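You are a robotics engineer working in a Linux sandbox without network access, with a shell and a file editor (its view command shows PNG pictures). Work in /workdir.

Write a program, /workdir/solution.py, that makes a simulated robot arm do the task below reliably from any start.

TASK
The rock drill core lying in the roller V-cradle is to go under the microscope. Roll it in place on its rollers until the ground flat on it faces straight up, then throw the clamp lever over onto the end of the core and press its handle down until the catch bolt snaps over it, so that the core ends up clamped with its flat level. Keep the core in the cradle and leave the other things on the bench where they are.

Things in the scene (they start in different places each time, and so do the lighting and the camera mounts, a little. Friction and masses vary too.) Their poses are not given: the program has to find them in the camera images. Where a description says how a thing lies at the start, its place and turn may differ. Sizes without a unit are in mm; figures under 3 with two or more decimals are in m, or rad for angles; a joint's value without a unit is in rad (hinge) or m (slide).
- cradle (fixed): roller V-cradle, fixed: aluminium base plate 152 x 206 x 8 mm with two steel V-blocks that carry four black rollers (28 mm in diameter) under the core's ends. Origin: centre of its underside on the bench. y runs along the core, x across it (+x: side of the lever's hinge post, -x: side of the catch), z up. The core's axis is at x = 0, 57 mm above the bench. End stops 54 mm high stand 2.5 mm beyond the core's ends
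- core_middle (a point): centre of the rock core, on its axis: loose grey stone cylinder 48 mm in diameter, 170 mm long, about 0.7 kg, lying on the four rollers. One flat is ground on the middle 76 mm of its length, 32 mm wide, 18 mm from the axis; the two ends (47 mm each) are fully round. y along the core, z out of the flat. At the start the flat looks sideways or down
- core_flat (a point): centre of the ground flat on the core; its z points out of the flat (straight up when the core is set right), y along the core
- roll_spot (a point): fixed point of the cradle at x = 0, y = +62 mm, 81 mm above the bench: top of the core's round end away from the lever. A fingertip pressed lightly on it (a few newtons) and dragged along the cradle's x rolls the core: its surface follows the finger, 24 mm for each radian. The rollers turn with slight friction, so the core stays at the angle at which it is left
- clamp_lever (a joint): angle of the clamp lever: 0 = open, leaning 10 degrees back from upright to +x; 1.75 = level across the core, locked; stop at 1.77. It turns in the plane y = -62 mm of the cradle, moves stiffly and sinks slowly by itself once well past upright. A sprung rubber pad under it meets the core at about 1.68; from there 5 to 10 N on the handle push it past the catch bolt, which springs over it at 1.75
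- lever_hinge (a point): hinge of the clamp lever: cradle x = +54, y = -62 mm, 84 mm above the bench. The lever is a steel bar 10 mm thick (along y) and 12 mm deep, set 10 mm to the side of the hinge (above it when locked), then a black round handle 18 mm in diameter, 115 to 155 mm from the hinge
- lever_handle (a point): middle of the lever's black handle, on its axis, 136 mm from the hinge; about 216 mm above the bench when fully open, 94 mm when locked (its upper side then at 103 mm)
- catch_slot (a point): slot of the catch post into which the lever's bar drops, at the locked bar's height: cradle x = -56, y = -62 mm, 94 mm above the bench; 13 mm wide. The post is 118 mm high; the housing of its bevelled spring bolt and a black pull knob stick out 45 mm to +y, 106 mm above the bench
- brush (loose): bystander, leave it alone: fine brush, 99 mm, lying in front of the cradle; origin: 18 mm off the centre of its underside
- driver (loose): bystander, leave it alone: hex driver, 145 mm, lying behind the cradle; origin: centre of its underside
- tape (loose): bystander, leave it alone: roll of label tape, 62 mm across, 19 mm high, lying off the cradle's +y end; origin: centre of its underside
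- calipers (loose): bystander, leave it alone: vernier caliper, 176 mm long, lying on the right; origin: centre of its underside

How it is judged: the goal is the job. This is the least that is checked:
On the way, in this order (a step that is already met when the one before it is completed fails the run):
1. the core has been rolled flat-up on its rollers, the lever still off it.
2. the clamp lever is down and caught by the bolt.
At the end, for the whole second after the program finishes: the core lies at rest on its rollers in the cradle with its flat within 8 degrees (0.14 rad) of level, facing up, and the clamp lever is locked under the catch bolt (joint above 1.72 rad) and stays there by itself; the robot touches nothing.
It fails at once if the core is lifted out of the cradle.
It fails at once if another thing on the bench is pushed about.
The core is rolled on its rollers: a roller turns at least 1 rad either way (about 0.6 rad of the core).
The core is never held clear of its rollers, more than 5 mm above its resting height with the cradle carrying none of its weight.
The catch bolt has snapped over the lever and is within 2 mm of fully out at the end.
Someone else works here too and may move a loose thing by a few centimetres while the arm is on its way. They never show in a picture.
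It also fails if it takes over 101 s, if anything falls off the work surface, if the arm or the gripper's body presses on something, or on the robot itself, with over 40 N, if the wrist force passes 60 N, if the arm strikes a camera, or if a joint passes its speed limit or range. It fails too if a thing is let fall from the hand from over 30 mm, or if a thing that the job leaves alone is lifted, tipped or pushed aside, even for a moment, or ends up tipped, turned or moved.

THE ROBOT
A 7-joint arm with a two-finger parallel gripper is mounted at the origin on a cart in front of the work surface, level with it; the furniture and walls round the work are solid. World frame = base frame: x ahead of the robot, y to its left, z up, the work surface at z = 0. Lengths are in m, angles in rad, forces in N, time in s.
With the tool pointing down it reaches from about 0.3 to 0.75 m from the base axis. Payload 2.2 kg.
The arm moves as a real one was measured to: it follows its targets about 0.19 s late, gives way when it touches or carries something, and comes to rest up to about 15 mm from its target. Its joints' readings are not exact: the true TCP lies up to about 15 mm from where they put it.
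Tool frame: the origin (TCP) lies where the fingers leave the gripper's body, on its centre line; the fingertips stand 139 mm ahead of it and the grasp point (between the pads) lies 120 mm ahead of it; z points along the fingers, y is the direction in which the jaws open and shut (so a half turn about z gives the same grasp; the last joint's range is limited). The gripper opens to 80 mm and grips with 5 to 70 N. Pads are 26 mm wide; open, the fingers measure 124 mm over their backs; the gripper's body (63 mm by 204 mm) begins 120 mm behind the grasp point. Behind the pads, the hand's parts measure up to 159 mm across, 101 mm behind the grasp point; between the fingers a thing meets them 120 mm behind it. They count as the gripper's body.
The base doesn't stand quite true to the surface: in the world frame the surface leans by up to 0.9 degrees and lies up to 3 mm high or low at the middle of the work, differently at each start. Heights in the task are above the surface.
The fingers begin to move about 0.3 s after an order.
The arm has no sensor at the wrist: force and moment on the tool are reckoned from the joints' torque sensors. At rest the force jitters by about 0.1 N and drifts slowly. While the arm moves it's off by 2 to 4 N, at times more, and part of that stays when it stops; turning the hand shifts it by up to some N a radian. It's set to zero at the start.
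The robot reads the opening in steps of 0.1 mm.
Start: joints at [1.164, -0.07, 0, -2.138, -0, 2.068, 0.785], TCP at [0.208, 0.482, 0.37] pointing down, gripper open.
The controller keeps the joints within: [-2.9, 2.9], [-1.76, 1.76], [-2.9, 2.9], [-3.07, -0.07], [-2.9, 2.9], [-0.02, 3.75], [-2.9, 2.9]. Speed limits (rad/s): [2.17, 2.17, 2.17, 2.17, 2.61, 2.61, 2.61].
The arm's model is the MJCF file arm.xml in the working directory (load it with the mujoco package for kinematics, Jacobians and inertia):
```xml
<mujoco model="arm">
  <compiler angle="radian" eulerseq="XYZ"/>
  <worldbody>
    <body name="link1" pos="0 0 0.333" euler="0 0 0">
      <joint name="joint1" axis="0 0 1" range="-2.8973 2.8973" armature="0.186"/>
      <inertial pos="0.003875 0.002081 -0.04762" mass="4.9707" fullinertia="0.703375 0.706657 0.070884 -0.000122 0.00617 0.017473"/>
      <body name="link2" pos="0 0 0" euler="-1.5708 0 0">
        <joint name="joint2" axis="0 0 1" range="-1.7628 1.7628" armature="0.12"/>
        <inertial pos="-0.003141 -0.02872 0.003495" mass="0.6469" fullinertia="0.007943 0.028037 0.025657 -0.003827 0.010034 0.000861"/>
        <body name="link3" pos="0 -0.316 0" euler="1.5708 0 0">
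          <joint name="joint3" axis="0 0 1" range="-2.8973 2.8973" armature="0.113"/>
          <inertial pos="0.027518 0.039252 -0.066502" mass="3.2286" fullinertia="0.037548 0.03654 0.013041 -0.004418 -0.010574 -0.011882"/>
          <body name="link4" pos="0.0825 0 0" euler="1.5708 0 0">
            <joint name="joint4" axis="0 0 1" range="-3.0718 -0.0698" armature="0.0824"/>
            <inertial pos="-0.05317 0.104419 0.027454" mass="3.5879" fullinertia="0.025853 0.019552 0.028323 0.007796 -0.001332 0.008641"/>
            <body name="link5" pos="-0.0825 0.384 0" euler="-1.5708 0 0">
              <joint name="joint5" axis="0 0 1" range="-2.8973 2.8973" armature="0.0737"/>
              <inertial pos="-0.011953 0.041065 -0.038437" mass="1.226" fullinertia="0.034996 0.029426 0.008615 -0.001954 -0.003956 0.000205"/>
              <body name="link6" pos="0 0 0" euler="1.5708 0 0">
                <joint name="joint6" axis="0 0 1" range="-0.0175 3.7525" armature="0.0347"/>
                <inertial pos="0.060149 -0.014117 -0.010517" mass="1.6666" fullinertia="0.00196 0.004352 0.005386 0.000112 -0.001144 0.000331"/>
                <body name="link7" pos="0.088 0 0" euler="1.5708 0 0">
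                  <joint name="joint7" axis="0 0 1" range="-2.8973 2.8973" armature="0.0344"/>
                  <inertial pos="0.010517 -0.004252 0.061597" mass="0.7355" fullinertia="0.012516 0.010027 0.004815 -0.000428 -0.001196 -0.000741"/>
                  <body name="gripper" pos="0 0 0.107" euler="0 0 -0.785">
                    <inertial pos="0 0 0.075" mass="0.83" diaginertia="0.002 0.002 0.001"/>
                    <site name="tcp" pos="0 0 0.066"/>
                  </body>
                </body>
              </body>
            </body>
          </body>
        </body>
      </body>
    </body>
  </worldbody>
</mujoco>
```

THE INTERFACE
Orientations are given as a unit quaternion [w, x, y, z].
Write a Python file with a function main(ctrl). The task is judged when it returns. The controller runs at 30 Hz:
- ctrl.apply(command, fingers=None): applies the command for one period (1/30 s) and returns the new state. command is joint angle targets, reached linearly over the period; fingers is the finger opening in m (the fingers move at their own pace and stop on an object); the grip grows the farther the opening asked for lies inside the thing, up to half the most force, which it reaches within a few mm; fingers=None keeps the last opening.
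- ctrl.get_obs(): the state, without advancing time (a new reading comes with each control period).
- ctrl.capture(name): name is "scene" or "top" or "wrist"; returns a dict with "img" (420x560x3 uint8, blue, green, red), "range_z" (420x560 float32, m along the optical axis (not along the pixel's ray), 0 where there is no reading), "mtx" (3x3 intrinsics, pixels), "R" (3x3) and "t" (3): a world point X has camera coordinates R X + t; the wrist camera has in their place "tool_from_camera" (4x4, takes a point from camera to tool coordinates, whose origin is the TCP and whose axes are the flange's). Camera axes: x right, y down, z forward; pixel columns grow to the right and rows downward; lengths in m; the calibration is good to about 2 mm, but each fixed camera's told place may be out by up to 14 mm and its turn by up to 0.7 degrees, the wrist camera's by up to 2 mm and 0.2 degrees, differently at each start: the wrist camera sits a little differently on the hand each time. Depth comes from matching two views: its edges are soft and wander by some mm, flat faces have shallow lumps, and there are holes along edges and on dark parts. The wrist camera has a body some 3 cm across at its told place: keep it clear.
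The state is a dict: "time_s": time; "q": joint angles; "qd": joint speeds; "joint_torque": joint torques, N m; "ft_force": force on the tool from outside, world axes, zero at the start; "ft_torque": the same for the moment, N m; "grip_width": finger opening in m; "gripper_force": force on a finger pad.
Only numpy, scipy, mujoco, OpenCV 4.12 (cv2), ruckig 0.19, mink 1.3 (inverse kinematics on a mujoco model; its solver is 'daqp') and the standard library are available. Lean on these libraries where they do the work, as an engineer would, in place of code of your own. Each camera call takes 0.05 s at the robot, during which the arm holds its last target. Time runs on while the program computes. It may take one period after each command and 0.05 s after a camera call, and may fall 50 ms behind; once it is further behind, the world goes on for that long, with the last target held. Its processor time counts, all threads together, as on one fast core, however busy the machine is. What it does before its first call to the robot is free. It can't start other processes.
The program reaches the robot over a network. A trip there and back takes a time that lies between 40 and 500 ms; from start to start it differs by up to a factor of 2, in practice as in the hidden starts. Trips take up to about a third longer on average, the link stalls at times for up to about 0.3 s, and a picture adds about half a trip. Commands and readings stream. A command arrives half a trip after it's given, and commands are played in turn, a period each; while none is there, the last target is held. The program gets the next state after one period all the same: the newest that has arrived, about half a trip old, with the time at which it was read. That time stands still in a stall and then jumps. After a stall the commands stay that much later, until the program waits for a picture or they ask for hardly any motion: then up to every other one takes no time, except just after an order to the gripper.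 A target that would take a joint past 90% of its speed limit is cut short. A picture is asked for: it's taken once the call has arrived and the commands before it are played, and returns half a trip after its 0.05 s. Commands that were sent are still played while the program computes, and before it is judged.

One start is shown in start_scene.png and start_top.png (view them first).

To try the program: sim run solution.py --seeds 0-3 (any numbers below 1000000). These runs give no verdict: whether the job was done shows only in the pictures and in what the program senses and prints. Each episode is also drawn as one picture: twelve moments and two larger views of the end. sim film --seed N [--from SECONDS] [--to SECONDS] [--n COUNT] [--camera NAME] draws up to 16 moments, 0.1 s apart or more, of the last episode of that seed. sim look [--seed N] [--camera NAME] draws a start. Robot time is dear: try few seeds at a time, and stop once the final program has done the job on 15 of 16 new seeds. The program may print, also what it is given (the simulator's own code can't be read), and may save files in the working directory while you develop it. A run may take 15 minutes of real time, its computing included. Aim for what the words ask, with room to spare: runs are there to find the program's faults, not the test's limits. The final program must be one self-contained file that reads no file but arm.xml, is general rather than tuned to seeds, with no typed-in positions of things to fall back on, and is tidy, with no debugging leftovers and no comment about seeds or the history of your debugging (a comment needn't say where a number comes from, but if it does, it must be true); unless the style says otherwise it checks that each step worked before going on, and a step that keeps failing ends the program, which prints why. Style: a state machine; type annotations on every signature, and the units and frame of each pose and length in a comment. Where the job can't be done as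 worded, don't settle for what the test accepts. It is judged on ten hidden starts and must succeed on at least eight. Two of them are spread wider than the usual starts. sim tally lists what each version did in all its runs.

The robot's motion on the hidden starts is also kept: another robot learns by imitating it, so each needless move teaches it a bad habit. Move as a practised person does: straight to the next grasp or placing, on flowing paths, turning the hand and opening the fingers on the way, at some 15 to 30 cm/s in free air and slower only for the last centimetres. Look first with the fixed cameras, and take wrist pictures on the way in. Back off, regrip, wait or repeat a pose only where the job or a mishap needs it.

View /workdir/start_scene.png

View /workdir/start_top.png

```bash
cd /workdir; ls -la; cat arm.xml | head -5; sim --help; nproc; python -V
```

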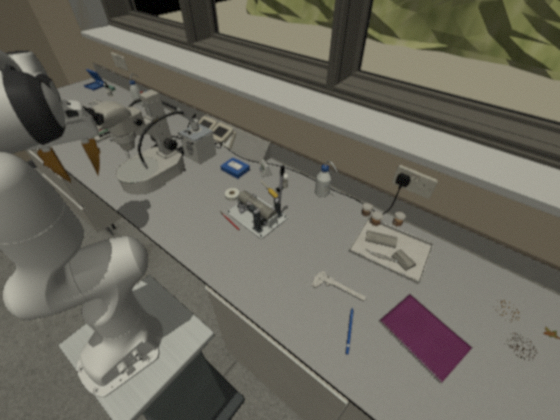

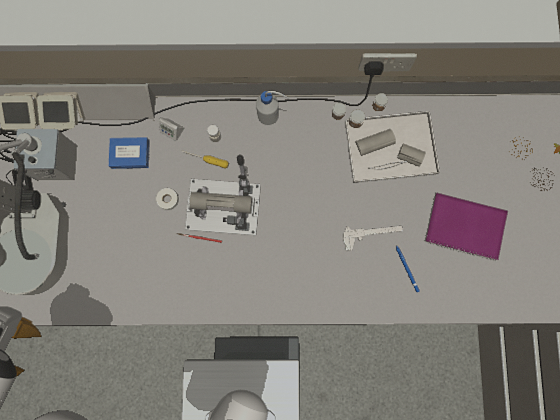

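```text
total 664
drwxr-xr-x  3 agent agent   4096 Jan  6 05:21 .
drwxr-xr-x 23 root  root    4096 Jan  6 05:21 ..
-rw-r--r--  1 agent agent   2537 Jan  1  1970 arm.xml
drwxr-xr-x  2 agent agent   4096 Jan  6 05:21 pics
-rw-r--r--  1 agent agent 345956 Jan  1  1970 start_scene.png
-rw-r--r--  1 agent agent 311988 Jan  1  1970 start_top.png
<mujoco model="arm">
  <compiler angle="radian" eulerseq="XYZ"/>
  <worldbody>
    <body name="link1" pos="0 0 0.333" euler="0 0 0">
      <joint name="joint1" axis="0 0 1" range="-2.8973 2.8973" armature="0.186"/>
usage: sim [-h] {run,look,film,tally} ...

positional arguments:
  {run,look,film,tally}

options:
  -h, --help            show this help message and exit
4
Python 3.13.15
```

```bash
cd /workdir; sim run --help; sim look --help; sim film --help; sim tally; ls pics; pip list 2>/dev/null
```

```text
usage: sim run [-h] [--seeds SEEDS] [--film] program

positional arguments:
  program

options:
  -h, --help     show this help message and exit
  --seeds SEEDS
  --film
usage: sim look [-h] [--seed SEED] [--camera CAMERA]

options:
  -h, --help       show this help message and exit
  --seed SEED
  --camera CAMERA
usage: sim film [-h] [--seed SEED] [--from START] [--to STOP] [--n N]
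                [--camera CAMERA]

options:
  -h, --help       show this help message and exit
  --seed SEED
  --from START
  --to STOP
  --n N
  --camera CAMERA
no runs yet
```

```bash
cd /workdir; mkdir -p dev data; cat > dev/cap0.py <<'E'
import numpy as np, pickle, time, os
def main(ctrl):
    out={}
    print(ctrl.get_obs())
    for n in ["top","scene","wrist"]:
        out[n]=ctrl.capture(n)
        print(n, ctrl.get_obs()["time_s"], {k:v for k,v in out[n].items() if k not in("img","range_z")})
    out["obs"]=ctrl.get_obs()
    i=0
    while os.path.exists(f"data/cap0_{i}.pkl"): i+=1
    pickle.dump(out,open(f"data/cap0_{i}.pkl","wb"))
    print("saved",i)
E
time sim run dev/cap0.py --seeds 0-3; ls data pics
```

```text
seed 0: ran (3.3 s)
  peaks (forces smoothed over 0.04 s; joint_speed as a share of its limit): {'wrist_N': 0.03, 'joint_speed': 0.0}
  printed:
    {'time_s': 0.0, 'q': array([ 1.16399704e+00, -6.96212268e-02,  5.95755898e-06, -2.13885878e+00,
           -1.68291148e-07,  2.06776065e+00,  7.85005809e-01]), 'qd': array([-1.74882164e-03, -8.26711840e-04, -1.59484344e-03,  7.14831618e-05,
            7.14559089e-04,  2.74468306e-03,  2.96616479e-04]), 'joint_torque': array([ -0.1213202 , -28.04055869,  -0.17468253,  22.72961177,
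             0.56189284,   2.38711178,   0.09140672]), 'ft_force': array([0., 0., 0.]), 'ft_torque': array([-0.00230974, -0.00149402, -0.00347421]), 'gripper_force': 0.0, 'grip_width': 0.080496}
    top 0.4583 {'mtx': array([[505.07838759,   0.        , 283.26659904],
           [  0.        , 505.07838759, 213.73781876],
           [  0.        ,   0.        ,   1.        ]]), 'R': array([[-0.00309346, -0.99997311, -0.00664909],
           [-0.98458079,  0.00420866, -0.17487985],
           [ 0.17490313,  0.00600558, -0.98456733]]), 't': array([-0.09070852,  0.56660058,  1.36891225])}
    scene 1.1083 {'mtx': array([[296.74069447,   0.        , 282.63929242],
           [  0.        , 296.74069447, 210.98044963],
           [  0.        ,   0.        ,   1.        ]]), 'R': array([[ 0.59967443, -0.79938571, -0.037055  ],
           [-0.5929327 , -0.4127492 , -0.69142528],
           [ 0.53742106,  0.43660118, -0.72149706]]), 't': array([-0.40398651,  0.35847486,  0.8466105 ])}
    wrist 1.8 {'mtx': array([[386.79764798,   0.        , 286.54281015],
           [  0.        , 386.79764798, 201.21517765],
           [  0.        ,   0.        ,   1.        ]]), 'tool_from_camera': array([[ 4.64377379e-04, -9.72546759e-01, -2.32707081e-01,
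             6.87240788e-02],
           [ 9.99999737e-01,  3.22084933e-04,  6.49462829e-04,
            -2.45727618e-03],
           [-5.56681524e-04, -2.32707322e-01,  9.72546653e-01,
            -4.52109805e-02],
           [ 0.00000000e+00,  0.00000000e+00,  0.00000000e+00,
             1.00000000e+00]])}
    saved 3
seed 1: ran (3.18 s)
  peaks (forces smoothed over 0.04 s; joint_speed as a share of its limit): {'wrist_N': 0.03, 'joint_speed': 0.0}
  printed:
    {'time_s': 0.0, 'q': array([ 1.16400059e+00, -6.95819795e-02,  8.10023846e-07, -2.13884118e+00,
            9.07747918e-07,  2.06778124e+00,  7.84998349e-01]), 'qd': array([-0.0015487 , -0.00027958,  0.00183072,  0.00125242,  0.00105291,
            0.00142908,  0.00104118]), 'joint_torque': array([ -0.34468046, -27.66727412,  -0.3994779 ,  22.85145866,
             0.5834992 ,   2.42699393,   0.09115489]), 'ft_force': array([0., 0., 0.]), 'ft_torque': array([ 0.00342838, -0.00784399,  0.00232072]), 'gripper_force': 0.0, 'grip_width': 0.080496}
    top 0.4417 {'mtx': array([[505.07838759,   0.        , 283.26659904],
           [  0.        , 505.07838759, 213.73781876],
           [  0.        ,   0.        ,   1.        ]]), 'R': array([[-1.88219183e-02, -9.99822779e-01, -3.81611889e-04],
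           [-9.90061973e-01,  1.86913687e-02, -1.39384082e-01],
           [ 1.39366513e-01, -2.24565638e-03, -9.90238321e-01]]), 't': array([-0.08904019,  0.52406453,  1.37558401])}
    scene 1.075 {'mtx': array([[296.74069447,   0.        , 282.63929242],
           [  0.        , 296.74069447, 210.98044963],
           [  0.        ,   0.        ,   1.        ]]), 'R': array([[ 0.61234205, -0.79049652, -0.01234752],
           [-0.57603801, -0.43541012, -0.69180795],
           [ 0.54149555,  0.43073574, -0.72197597]]), 't': array([-0.41574963,  0.37768937,  0.81706983])}
    wrist 1.6833 {'mtx': array([[386.79764798,   0.        , 286.54281015],
           [  0.        , 386.79764798, 201.21517765],
           [  0.        ,   0.        ,   1.        ]]), 'tool_from_camera': array([[ 4.64377379e-04, -9.72546759e-01, -2.32707081e-01,
             6.87242543e-02],
           [ 9.99999737e-01,  3.22084933e-04,  6.49462829e-04,
            -2.45886503e-03],
           [-5.56681524e-04, -2.32707322e-01,  9.72546653e-01,
            -4.52100898e-02],
           [ 0.00000000e+00,  0.00000000e+00,  0.00000000e+00,
             1.00000000e+00]])}
    saved 2
seed 2: ran (2.63 s)
  peaks (forces smoothed over 0.04 s; joint_speed as a share of its limit): {'wrist_N': 0.03, 'joint_speed': 0.0}
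  printed:
    {'time_s': 0.0, 'q': array([ 1.16400575e+00, -6.96256735e-02,  3.05499217e-06, -2.13886382e+00,
           -3.04092038e-06,  2.06777161e+00,  7.85000735e-01]), 'qd': array([ 0.00116905,  0.00040912,  0.00105332, -0.00134207,  0.00072744,
            0.00078439,  0.00034442]), 'joint_torque': array([ -0.06637859, -28.11756529,  -0.14266193,  22.70764259,
             0.56923827,   2.38185619,   0.06369467]), 'ft_force': array([0., 0., 0.]), 'ft_torque': array([ 0.00086343,  0.00450455, -0.00245335]), 'gripper_force': 0.0, 'grip_width': 0.080496}
    top 0.3167 {'mtx': array([[505.07838759,   0.        , 283.26659904],
           [  0.        , 505.07838759, 213.73781876],
           [  0.        ,   0.        ,   1.        ]]), 'R': array([[-0.03025238, -0.99933298, -0.02045476],
           [-0.9837068 ,  0.03339511, -0.17665134],
           [ 0.1772166 ,  0.01477736, -0.98406093]]), 't': array([-0.08443543,  0.5558748 ,  1.3948706 ])}
    scene 0.75 {'mtx': array([[296.74069447,   0.        , 282.63929242],
           [  0.        , 296.74069447, 210.98044963],
           [  0.        ,   0.        ,   1.        ]]), 'R': array([[ 0.61479582, -0.78862101, -0.01014897],
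           [-0.57006792, -0.43544931, -0.69671118],
           [ 0.54502171,  0.43412072, -0.71727996]]), 't': array([-0.41142161,  0.34349491,  0.84144338])}
    wrist 1.1917 {'mtx': array([[386.79764798,   0.        , 286.54281015],
           [  0.        , 386.79764798, 201.21517765],
           [  0.        ,   0.        ,   1.        ]]), 'tool_from_camera': array([[ 4.64377379e-04, -9.72546759e-01, -2.32707081e-01,
             6.87246499e-02],
           [ 9.99999737e-01,  3.22084933e-04,  6.49462829e-04,
            -2.46103711e-03],
           [-5.56681524e-04, -2.32707322e-01,  9.72546653e-01,
            -4.52089092e-02],
           [ 0.00000000e+00,  0.00000000e+00,  0.00000000e+00,
             1.00000000e+00]])}
    saved 0
seed 3: ran (2.53 s)
  peaks (forces smoothed over 0.04 s; joint_speed as a share of its limit): {'wrist_N': 0.04, 'joint_speed': 0.0}
  printed:
    {'time_s': 0.0, 'q': array([ 1.16400204e+00, -6.96224230e-02, -2.47854528e-05, -2.13886101e+00,
            5.79112774e-06,  2.06776637e+00,  7.85002028e-01]), 'qd': array([ 3.18094983e-04,  6.18666611e-04, -1.84611393e-04, -9.49001603e-04,
            1.24416910e-04, -1.16244586e-03,  6.08925781e-05]), 'joint_torque': array([  0.34261143, -28.08582846,   0.27683833,  22.68877632,
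             0.57836926,   2.39744821,   0.09488985]), 'ft_force': array([0., 0., 0.]), 'ft_torque': array([-0.00228174, -0.00317203, -0.00485058]), 'gripper_force': 0.0, 'grip_width': 0.080496}
    top 0.2917 {'mtx': array([[505.07838759,   0.        , 283.26659904],
           [  0.        , 505.07838759, 213.73781876],
           [  0.        ,   0.        ,   1.        ]]), 'R': array([[-0.01200571, -0.9999168 , -0.00471852],
           [-0.98480972,  0.01264152, -0.17317626],
           [ 0.1732215 ,  0.00256774, -0.98487955]]), 't': array([-0.10408325,  0.54296631,  1.38524358])}
    scene 0.7 {'mtx': array([[296.74069447,   0.        , 282.63929242],
           [  0.        , 296.74069447, 210.98044963],
           [  0.        ,   0.        ,   1.        ]]), 'R': array([[ 0.64944914, -0.75986841,  0.02856264],
           [-0.52685952, -0.47674923, -0.70365419],
           [ 0.54830181,  0.44193911, -0.70996828]]), 't': array([-0.4150411 ,  0.3366982 ,  0.82977958])}
    wrist 1.1167 {'mtx': array([[386.79764798,   0.        , 286.54281015],
           [  0.        , 386.79764798, 201.21517765],
           [  0.        ,   0.        ,   1.        ]]), 'tool_from_camera': array([[ 4.64377379e-04, -9.72546759e-01, -2.32707081e-01,
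             6.87247047e-02],
           [ 9.99999737e-01,  3.22084933e-04,  6.49462829e-04,
            -2.45837247e-03],
           [-5.56681524e-04, -2.32707322e-01,  9.72546653e-01,
            -4.52104634e-02],
           [ 0.00000000e+00,  0.00000000e+00,  0.00000000e+00,
             1.00000000e+00]])}
    saved 1
4 run
data:
cap0_0.pkl
cap0_1.pkl
cap0_2.pkl
cap0_3.pkl

pics:

real	0m8.870s
user	0m0.030s
sys	0m0.004s
```

```bash
cd /workdir; ls -la . pics; cat > dev/v0.py <<'E'
import pickle, numpy as np, cv2
rows=[]
for i in range(4):
    d=pickle.load(open(f"data/cap0_{i}.pkl","rb"))
    row=[]
    for n in ["top","scene"]:
        c=d[n]; K,R,t=c["mtx"],c["R"],c["t"]
        p=K@(R@np.array([0.55,0.02,0.05])+t); u,v=(p[:2]/p[2]).astype(int)
        s=70 if n=="top" else 60
        im=c["img"][v-s:v+s,u-s:u+s]
        z=c["range_z"]; vv,uu=np.mgrid[:420,:560]
        P=np.stack([(uu-K[0,2])/K[0,0]*z,(vv-K[1,2])/K[1,1]*z,z],-1)
        W=(P-t)@R
        h=np.clip((W[...,2]+0.02)/0.16*255,0,255).astype(np.uint8); h=cv2.applyColorMap(h,cv2.COLORMAP_TURBO); h[z==0]=0
        row+= [cv2.resize(im,(420,420),interpolation=cv2.INTER_CUBIC),cv2.resize(h[v-s:v+s,u-s:u+s],(420,420),interpolation=cv2.INTER_NEAREST)]
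    rows.append(np.hstack(row))
cv2.imwrite("pics/v0.png",np.vstack(rows))
cv2.imwrite("pics/w0.png",d["wrist"]["img"])
E
python dev/v0.py
```

View /workdir/pics/v0.png

View /workdir/pics/w0.png

```text
.:
total 672
drwxr-xr-x  5 agent agent   4096 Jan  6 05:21 .
drwxr-xr-x 23 root  root    4096 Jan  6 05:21 ..
-rw-r--r--  1 agent agent   2537 Jan  1  1970 arm.xml
drwxr-xr-x  2 agent agent   4096 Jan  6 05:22 data
drwxr-xr-x  2 agent agent   4096 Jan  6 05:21 dev
drwxr-xr-x  2 agent agent   4096 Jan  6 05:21 pics
-rw-r--r--  1 agent agent 345956 Jan  1  1970 start_scene.png
-rw-r--r--  1 agent agent 311988 Jan  1  1970 start_top.png

pics:
total 8
drwxr-xr-x 2 agent agent 4096 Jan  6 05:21 .
drwxr-xr-x 5 agent agent 4096 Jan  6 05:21 ..
```

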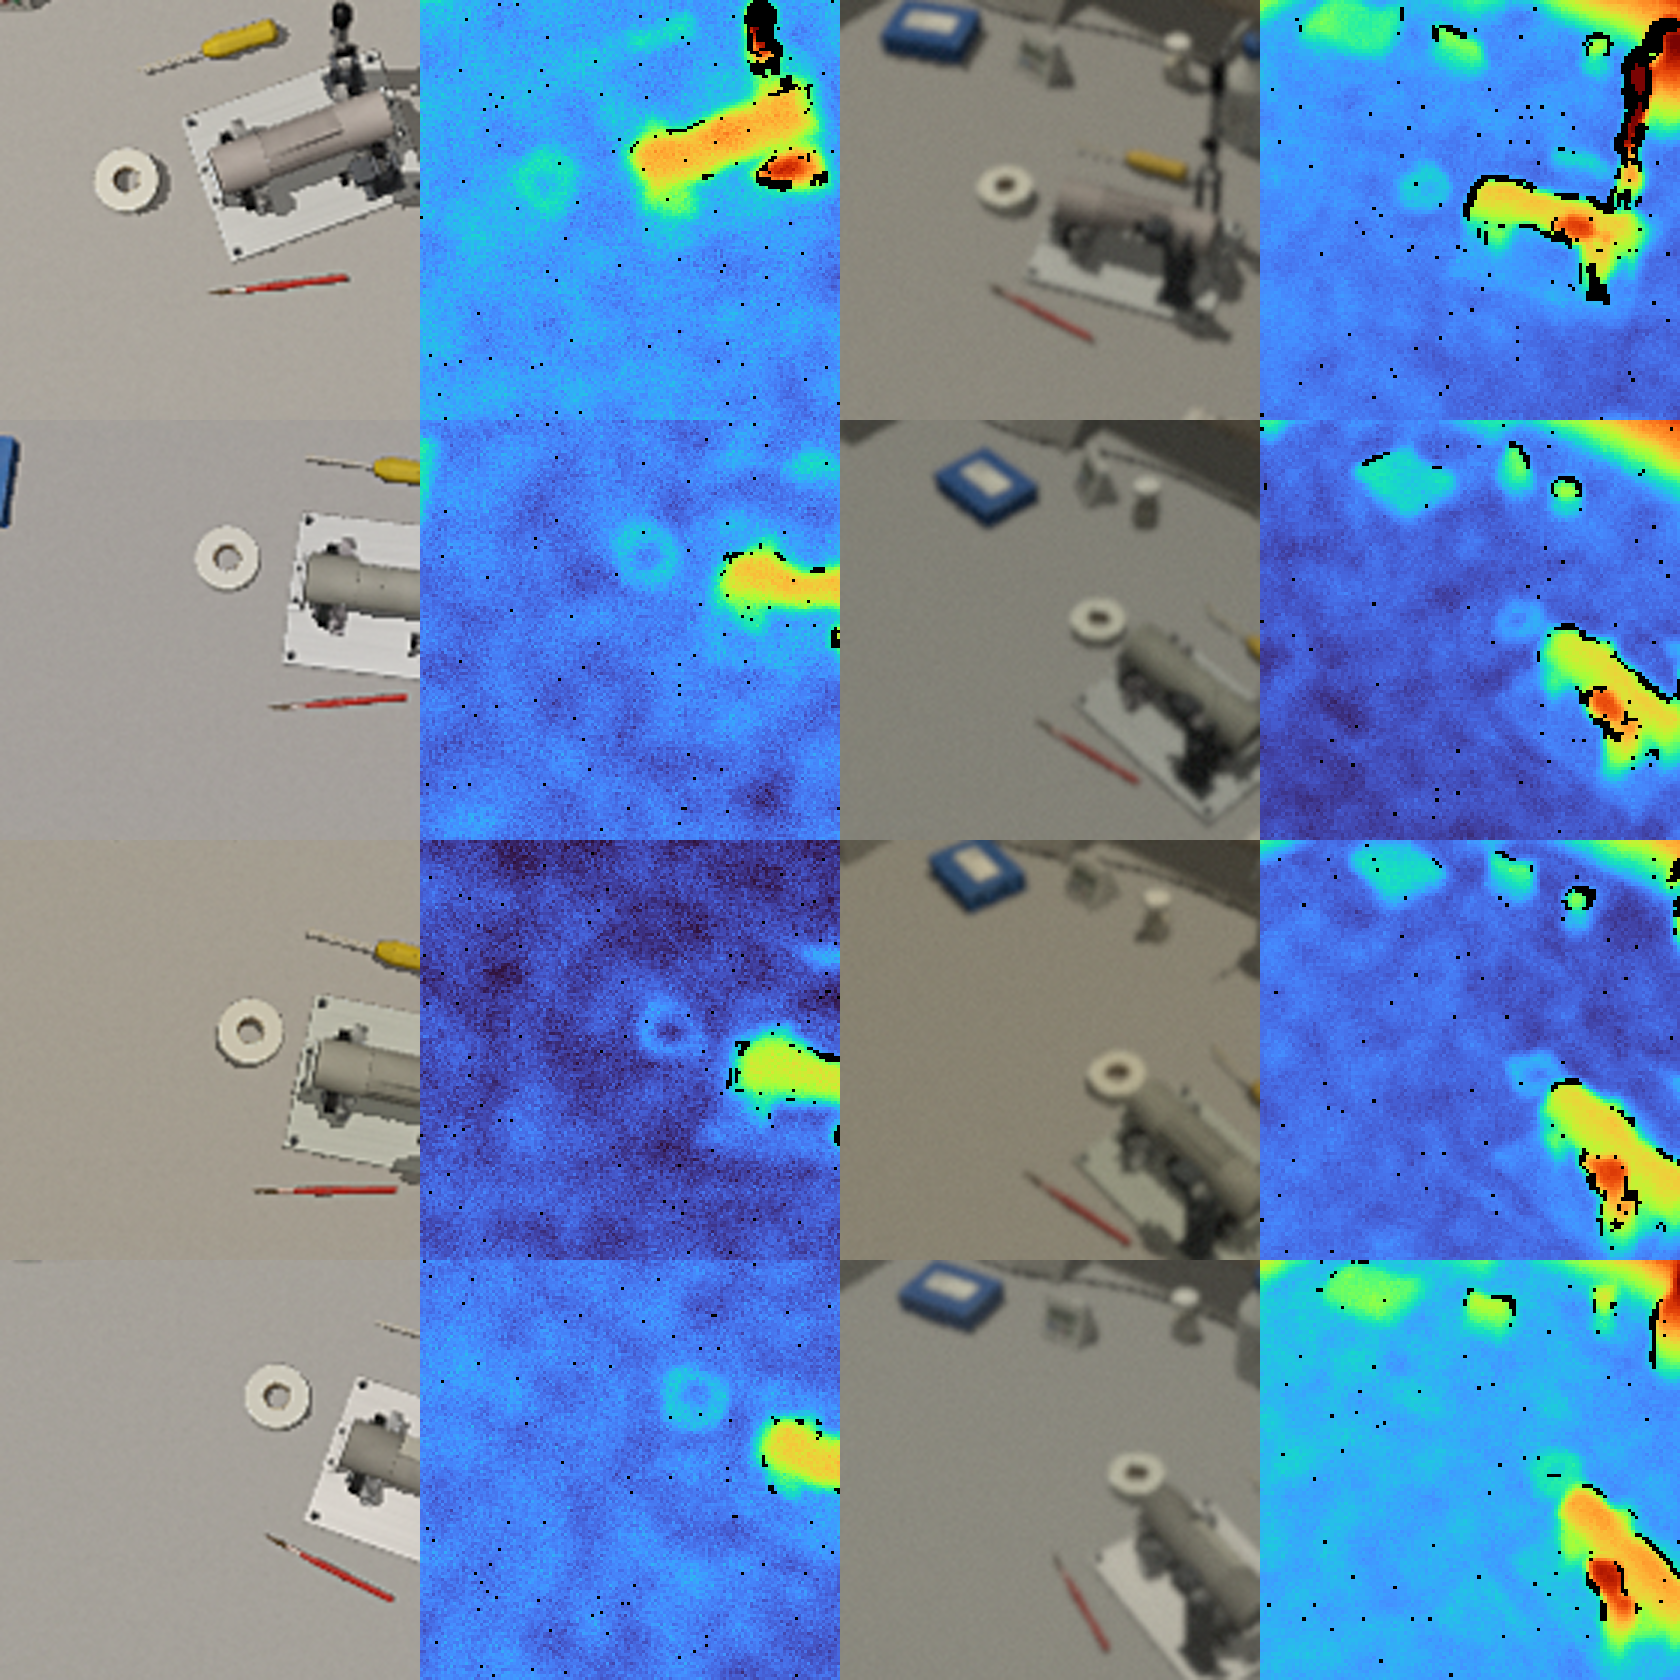

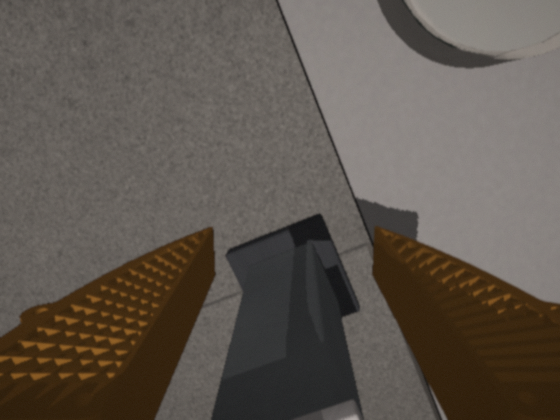

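```bash
cd /workdir; cat > dev/coarse.py <<'E'
import numpy as np, cv2
from scipy.spatial.transform import Rotation as Rot
def cam_points(c):
    K=c["mtx"]; z=c["range_z"]; v,u=np.nonzero(z>0); d=z[v,u]
    return np.stack([(u-K[0,2])/K[0,0]*d,(v-K[1,2])/K[1,1]*d,d],-1),u,v
def fit_plane(P,tols=(0.04,0.015,0.008,0.006)):
    co=np.zeros(3); A=np.c_[P[:,:2],np.ones(len(P))]
    for t in tols:
        m=np.abs(P[:,2]-A@co)<t
        co=np.linalg.lstsq(A[m],P[m,2],rcond=None)[0]
    return co
def model_h(x,y):
    h=np.where((abs(x)<.076)&(abs(y)<.103),.008,0.)
    h=np.where((abs(x)<.045)&(abs(abs(y)-.062)<.012),.044,h)
    h=np.where((abs(x)<.024)&(abs(y)<.085),.057+np.sqrt(np.maximum(.024**2-x*x,0)),h)
    h=np.where((abs(x-.054)<.012)&(abs(y+.062)<.014),.09,h)
    h=np.where((abs(x+.056)<.011)&(y>-.078)&(y<-.025),.11,h)
    return h
def find(c,dbg=False):
    P,u,v=cam_points(c); W=(P-c["t"])@c["R"]
    lo=np.array([.25,-.55]); cell=.005; n=(120,220)
    ij=np.floor((W[:,:2]-lo)/cell).astype(int); m=(ij>=0).all(1)&(ij<n).all(1)
    W=W[m]; ij=ij[m]; co=fit_plane(W[::5]); h=W[:,2]-W[:,:2]@co[:2]-co[2]
    H=np.full(n,-1,np.float32); np.maximum.at(H,(ij[:,0],ij[:,1]),np.clip(h,0,.12))
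    for _ in range(4): H=np.where(H<0,cv2.dilate(H,np.ones((3,3))),H)
    H=np.maximum(H,0)
    g=np.arange(-22,23)*cell; X,Y=np.meshgrid(g,g,indexing="ij"); res=[]
    for a in np.radians(np.arange(-180,180,4)):
        T=cv2.GaussianBlur(model_h(X*np.cos(a)+Y*np.sin(a),-X*np.sin(a)+Y*np.cos(a)).astype(np.float32),(0,0),1)
        s=cv2.matchTemplate(H,T,cv2.TM_SQDIFF)/(T*T).sum(); i=np.unravel_index(s.argmin(),s.shape)
        res.append((s[i],a,*(lo+(np.array(i)+22.5)*cell)))
    res=np.array(res); b=res[res[:,0].argmin()]
    if dbg: print(b.round(3),co.round(4),"flip",res[abs(np.angle(np.exp(1j*(res[:,1]-b[1]))))>1,0].min())
    return np.array([b[2],b[3],0.]),b[1]
if __name__=="__main__":
    import pickle,time
    for i in range(4):
        d=pickle.load(open(f"data/cap0_{i}.pkl","rb")); t=time.time(); find(d["top"],True); print(time.time()-t)
E
python dev/coarse.py
python - <<'E'
import pickle,numpy as np
d=pickle.load(open("/workdir/data/cap0_0.pkl","rb"))
for n in("top","scene"): print(-d[n]["R"].T@d[n]["t"])
w=d["wrist"];K=w["mtx"];T=w["tool_from_camera"]
z=w["range_z"];print(z[z>0].min())
for (u,v) in [(212,229),(215,275),(376,229),(373,273)]:
    r=T[:3,:3]@np.linalg.solve(K,[u,v,1]); s=(0.139-T[2,3])/r[2]; print(T[:3,3]+s*r)
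E
python -c "
import mink,inspect,ruckig; print(inspect.signature(mink.solve_ik)); print(inspect.signature(mink.FrameTask.__init__)); print(dir(ruckig))"
```

```text
[ 0.184  0.349  0.617 -0.068] [0.009  0.0126 0.0079] flip 0.5258127450942993
0.08291196823120117
[ 0.274 -0.07   0.592 -0.158] [ 0.0125 -0.0063 -0.0021] flip 0.4681321978569031
0.06245613098144531
[ 0.316 -0.209  0.528 -0.163] [-0.0137  0.0075  0.0006] flip 0.5140454769134521
0.060546159744262695
[ 0.271 -0.349  0.552 -0.188] [-0.0001  0.0075  0.0041] flip 0.47974005341529846
0.06119060516357422
[ 0.29706922 -0.12355512  1.46910657]
[-0.00984919 -0.54016911  0.83869171]
0.07219073
[ 0.01040265 -0.03946808  0.139     ]
[-0.01428799 -0.03902483  0.139     ]
[0.0104262 0.0422465 0.139    ]
[-0.01316633  0.04198963  0.139     ]
(configuration: mink.configuration.Configuration, tasks: Sequence[mink.tasks.task.BaseTask], dt: float, solver: str, damping: float = 1e-12, safety_break: bool = False, limits: Optional[Sequence[mink.limits.limit.Limit]] = None, constraints: Optional[Sequence[mink.tasks.task.Task]] = None, **kwargs) -> numpy.ndarray
(self, frame_name: 'str | int', frame_type: 'str', position_cost: 'npt.ArrayLike', orientation_cost: 'npt.ArrayLike', gain: 'float' = 1.0, lm_damping: 'float' = 0.0)
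['Bound', 'BrakeProfile', 'Continuous', 'ControlInterface', 'Discrete', 'DurationDiscretization', 'Error', 'ErrorExecutionTimeCalculation', 'ErrorInvalidInput', 'ErrorPositionalLimits', 'ErrorSynchronizationCalculation', 'Finished', 'InputParameter', 'No', 'OutputParameter', 'Phase', 'Position', 'Profile', 'Result', 'Ruckig', 'RuckigError', 'Synchronization', 'Time', 'TimeIfNecessary', 'Trajectory', 'Velocity', 'Working', '__doc__', '__file__', '__loader__', '__name__', '__package__', '__spec__', '__version__']
```

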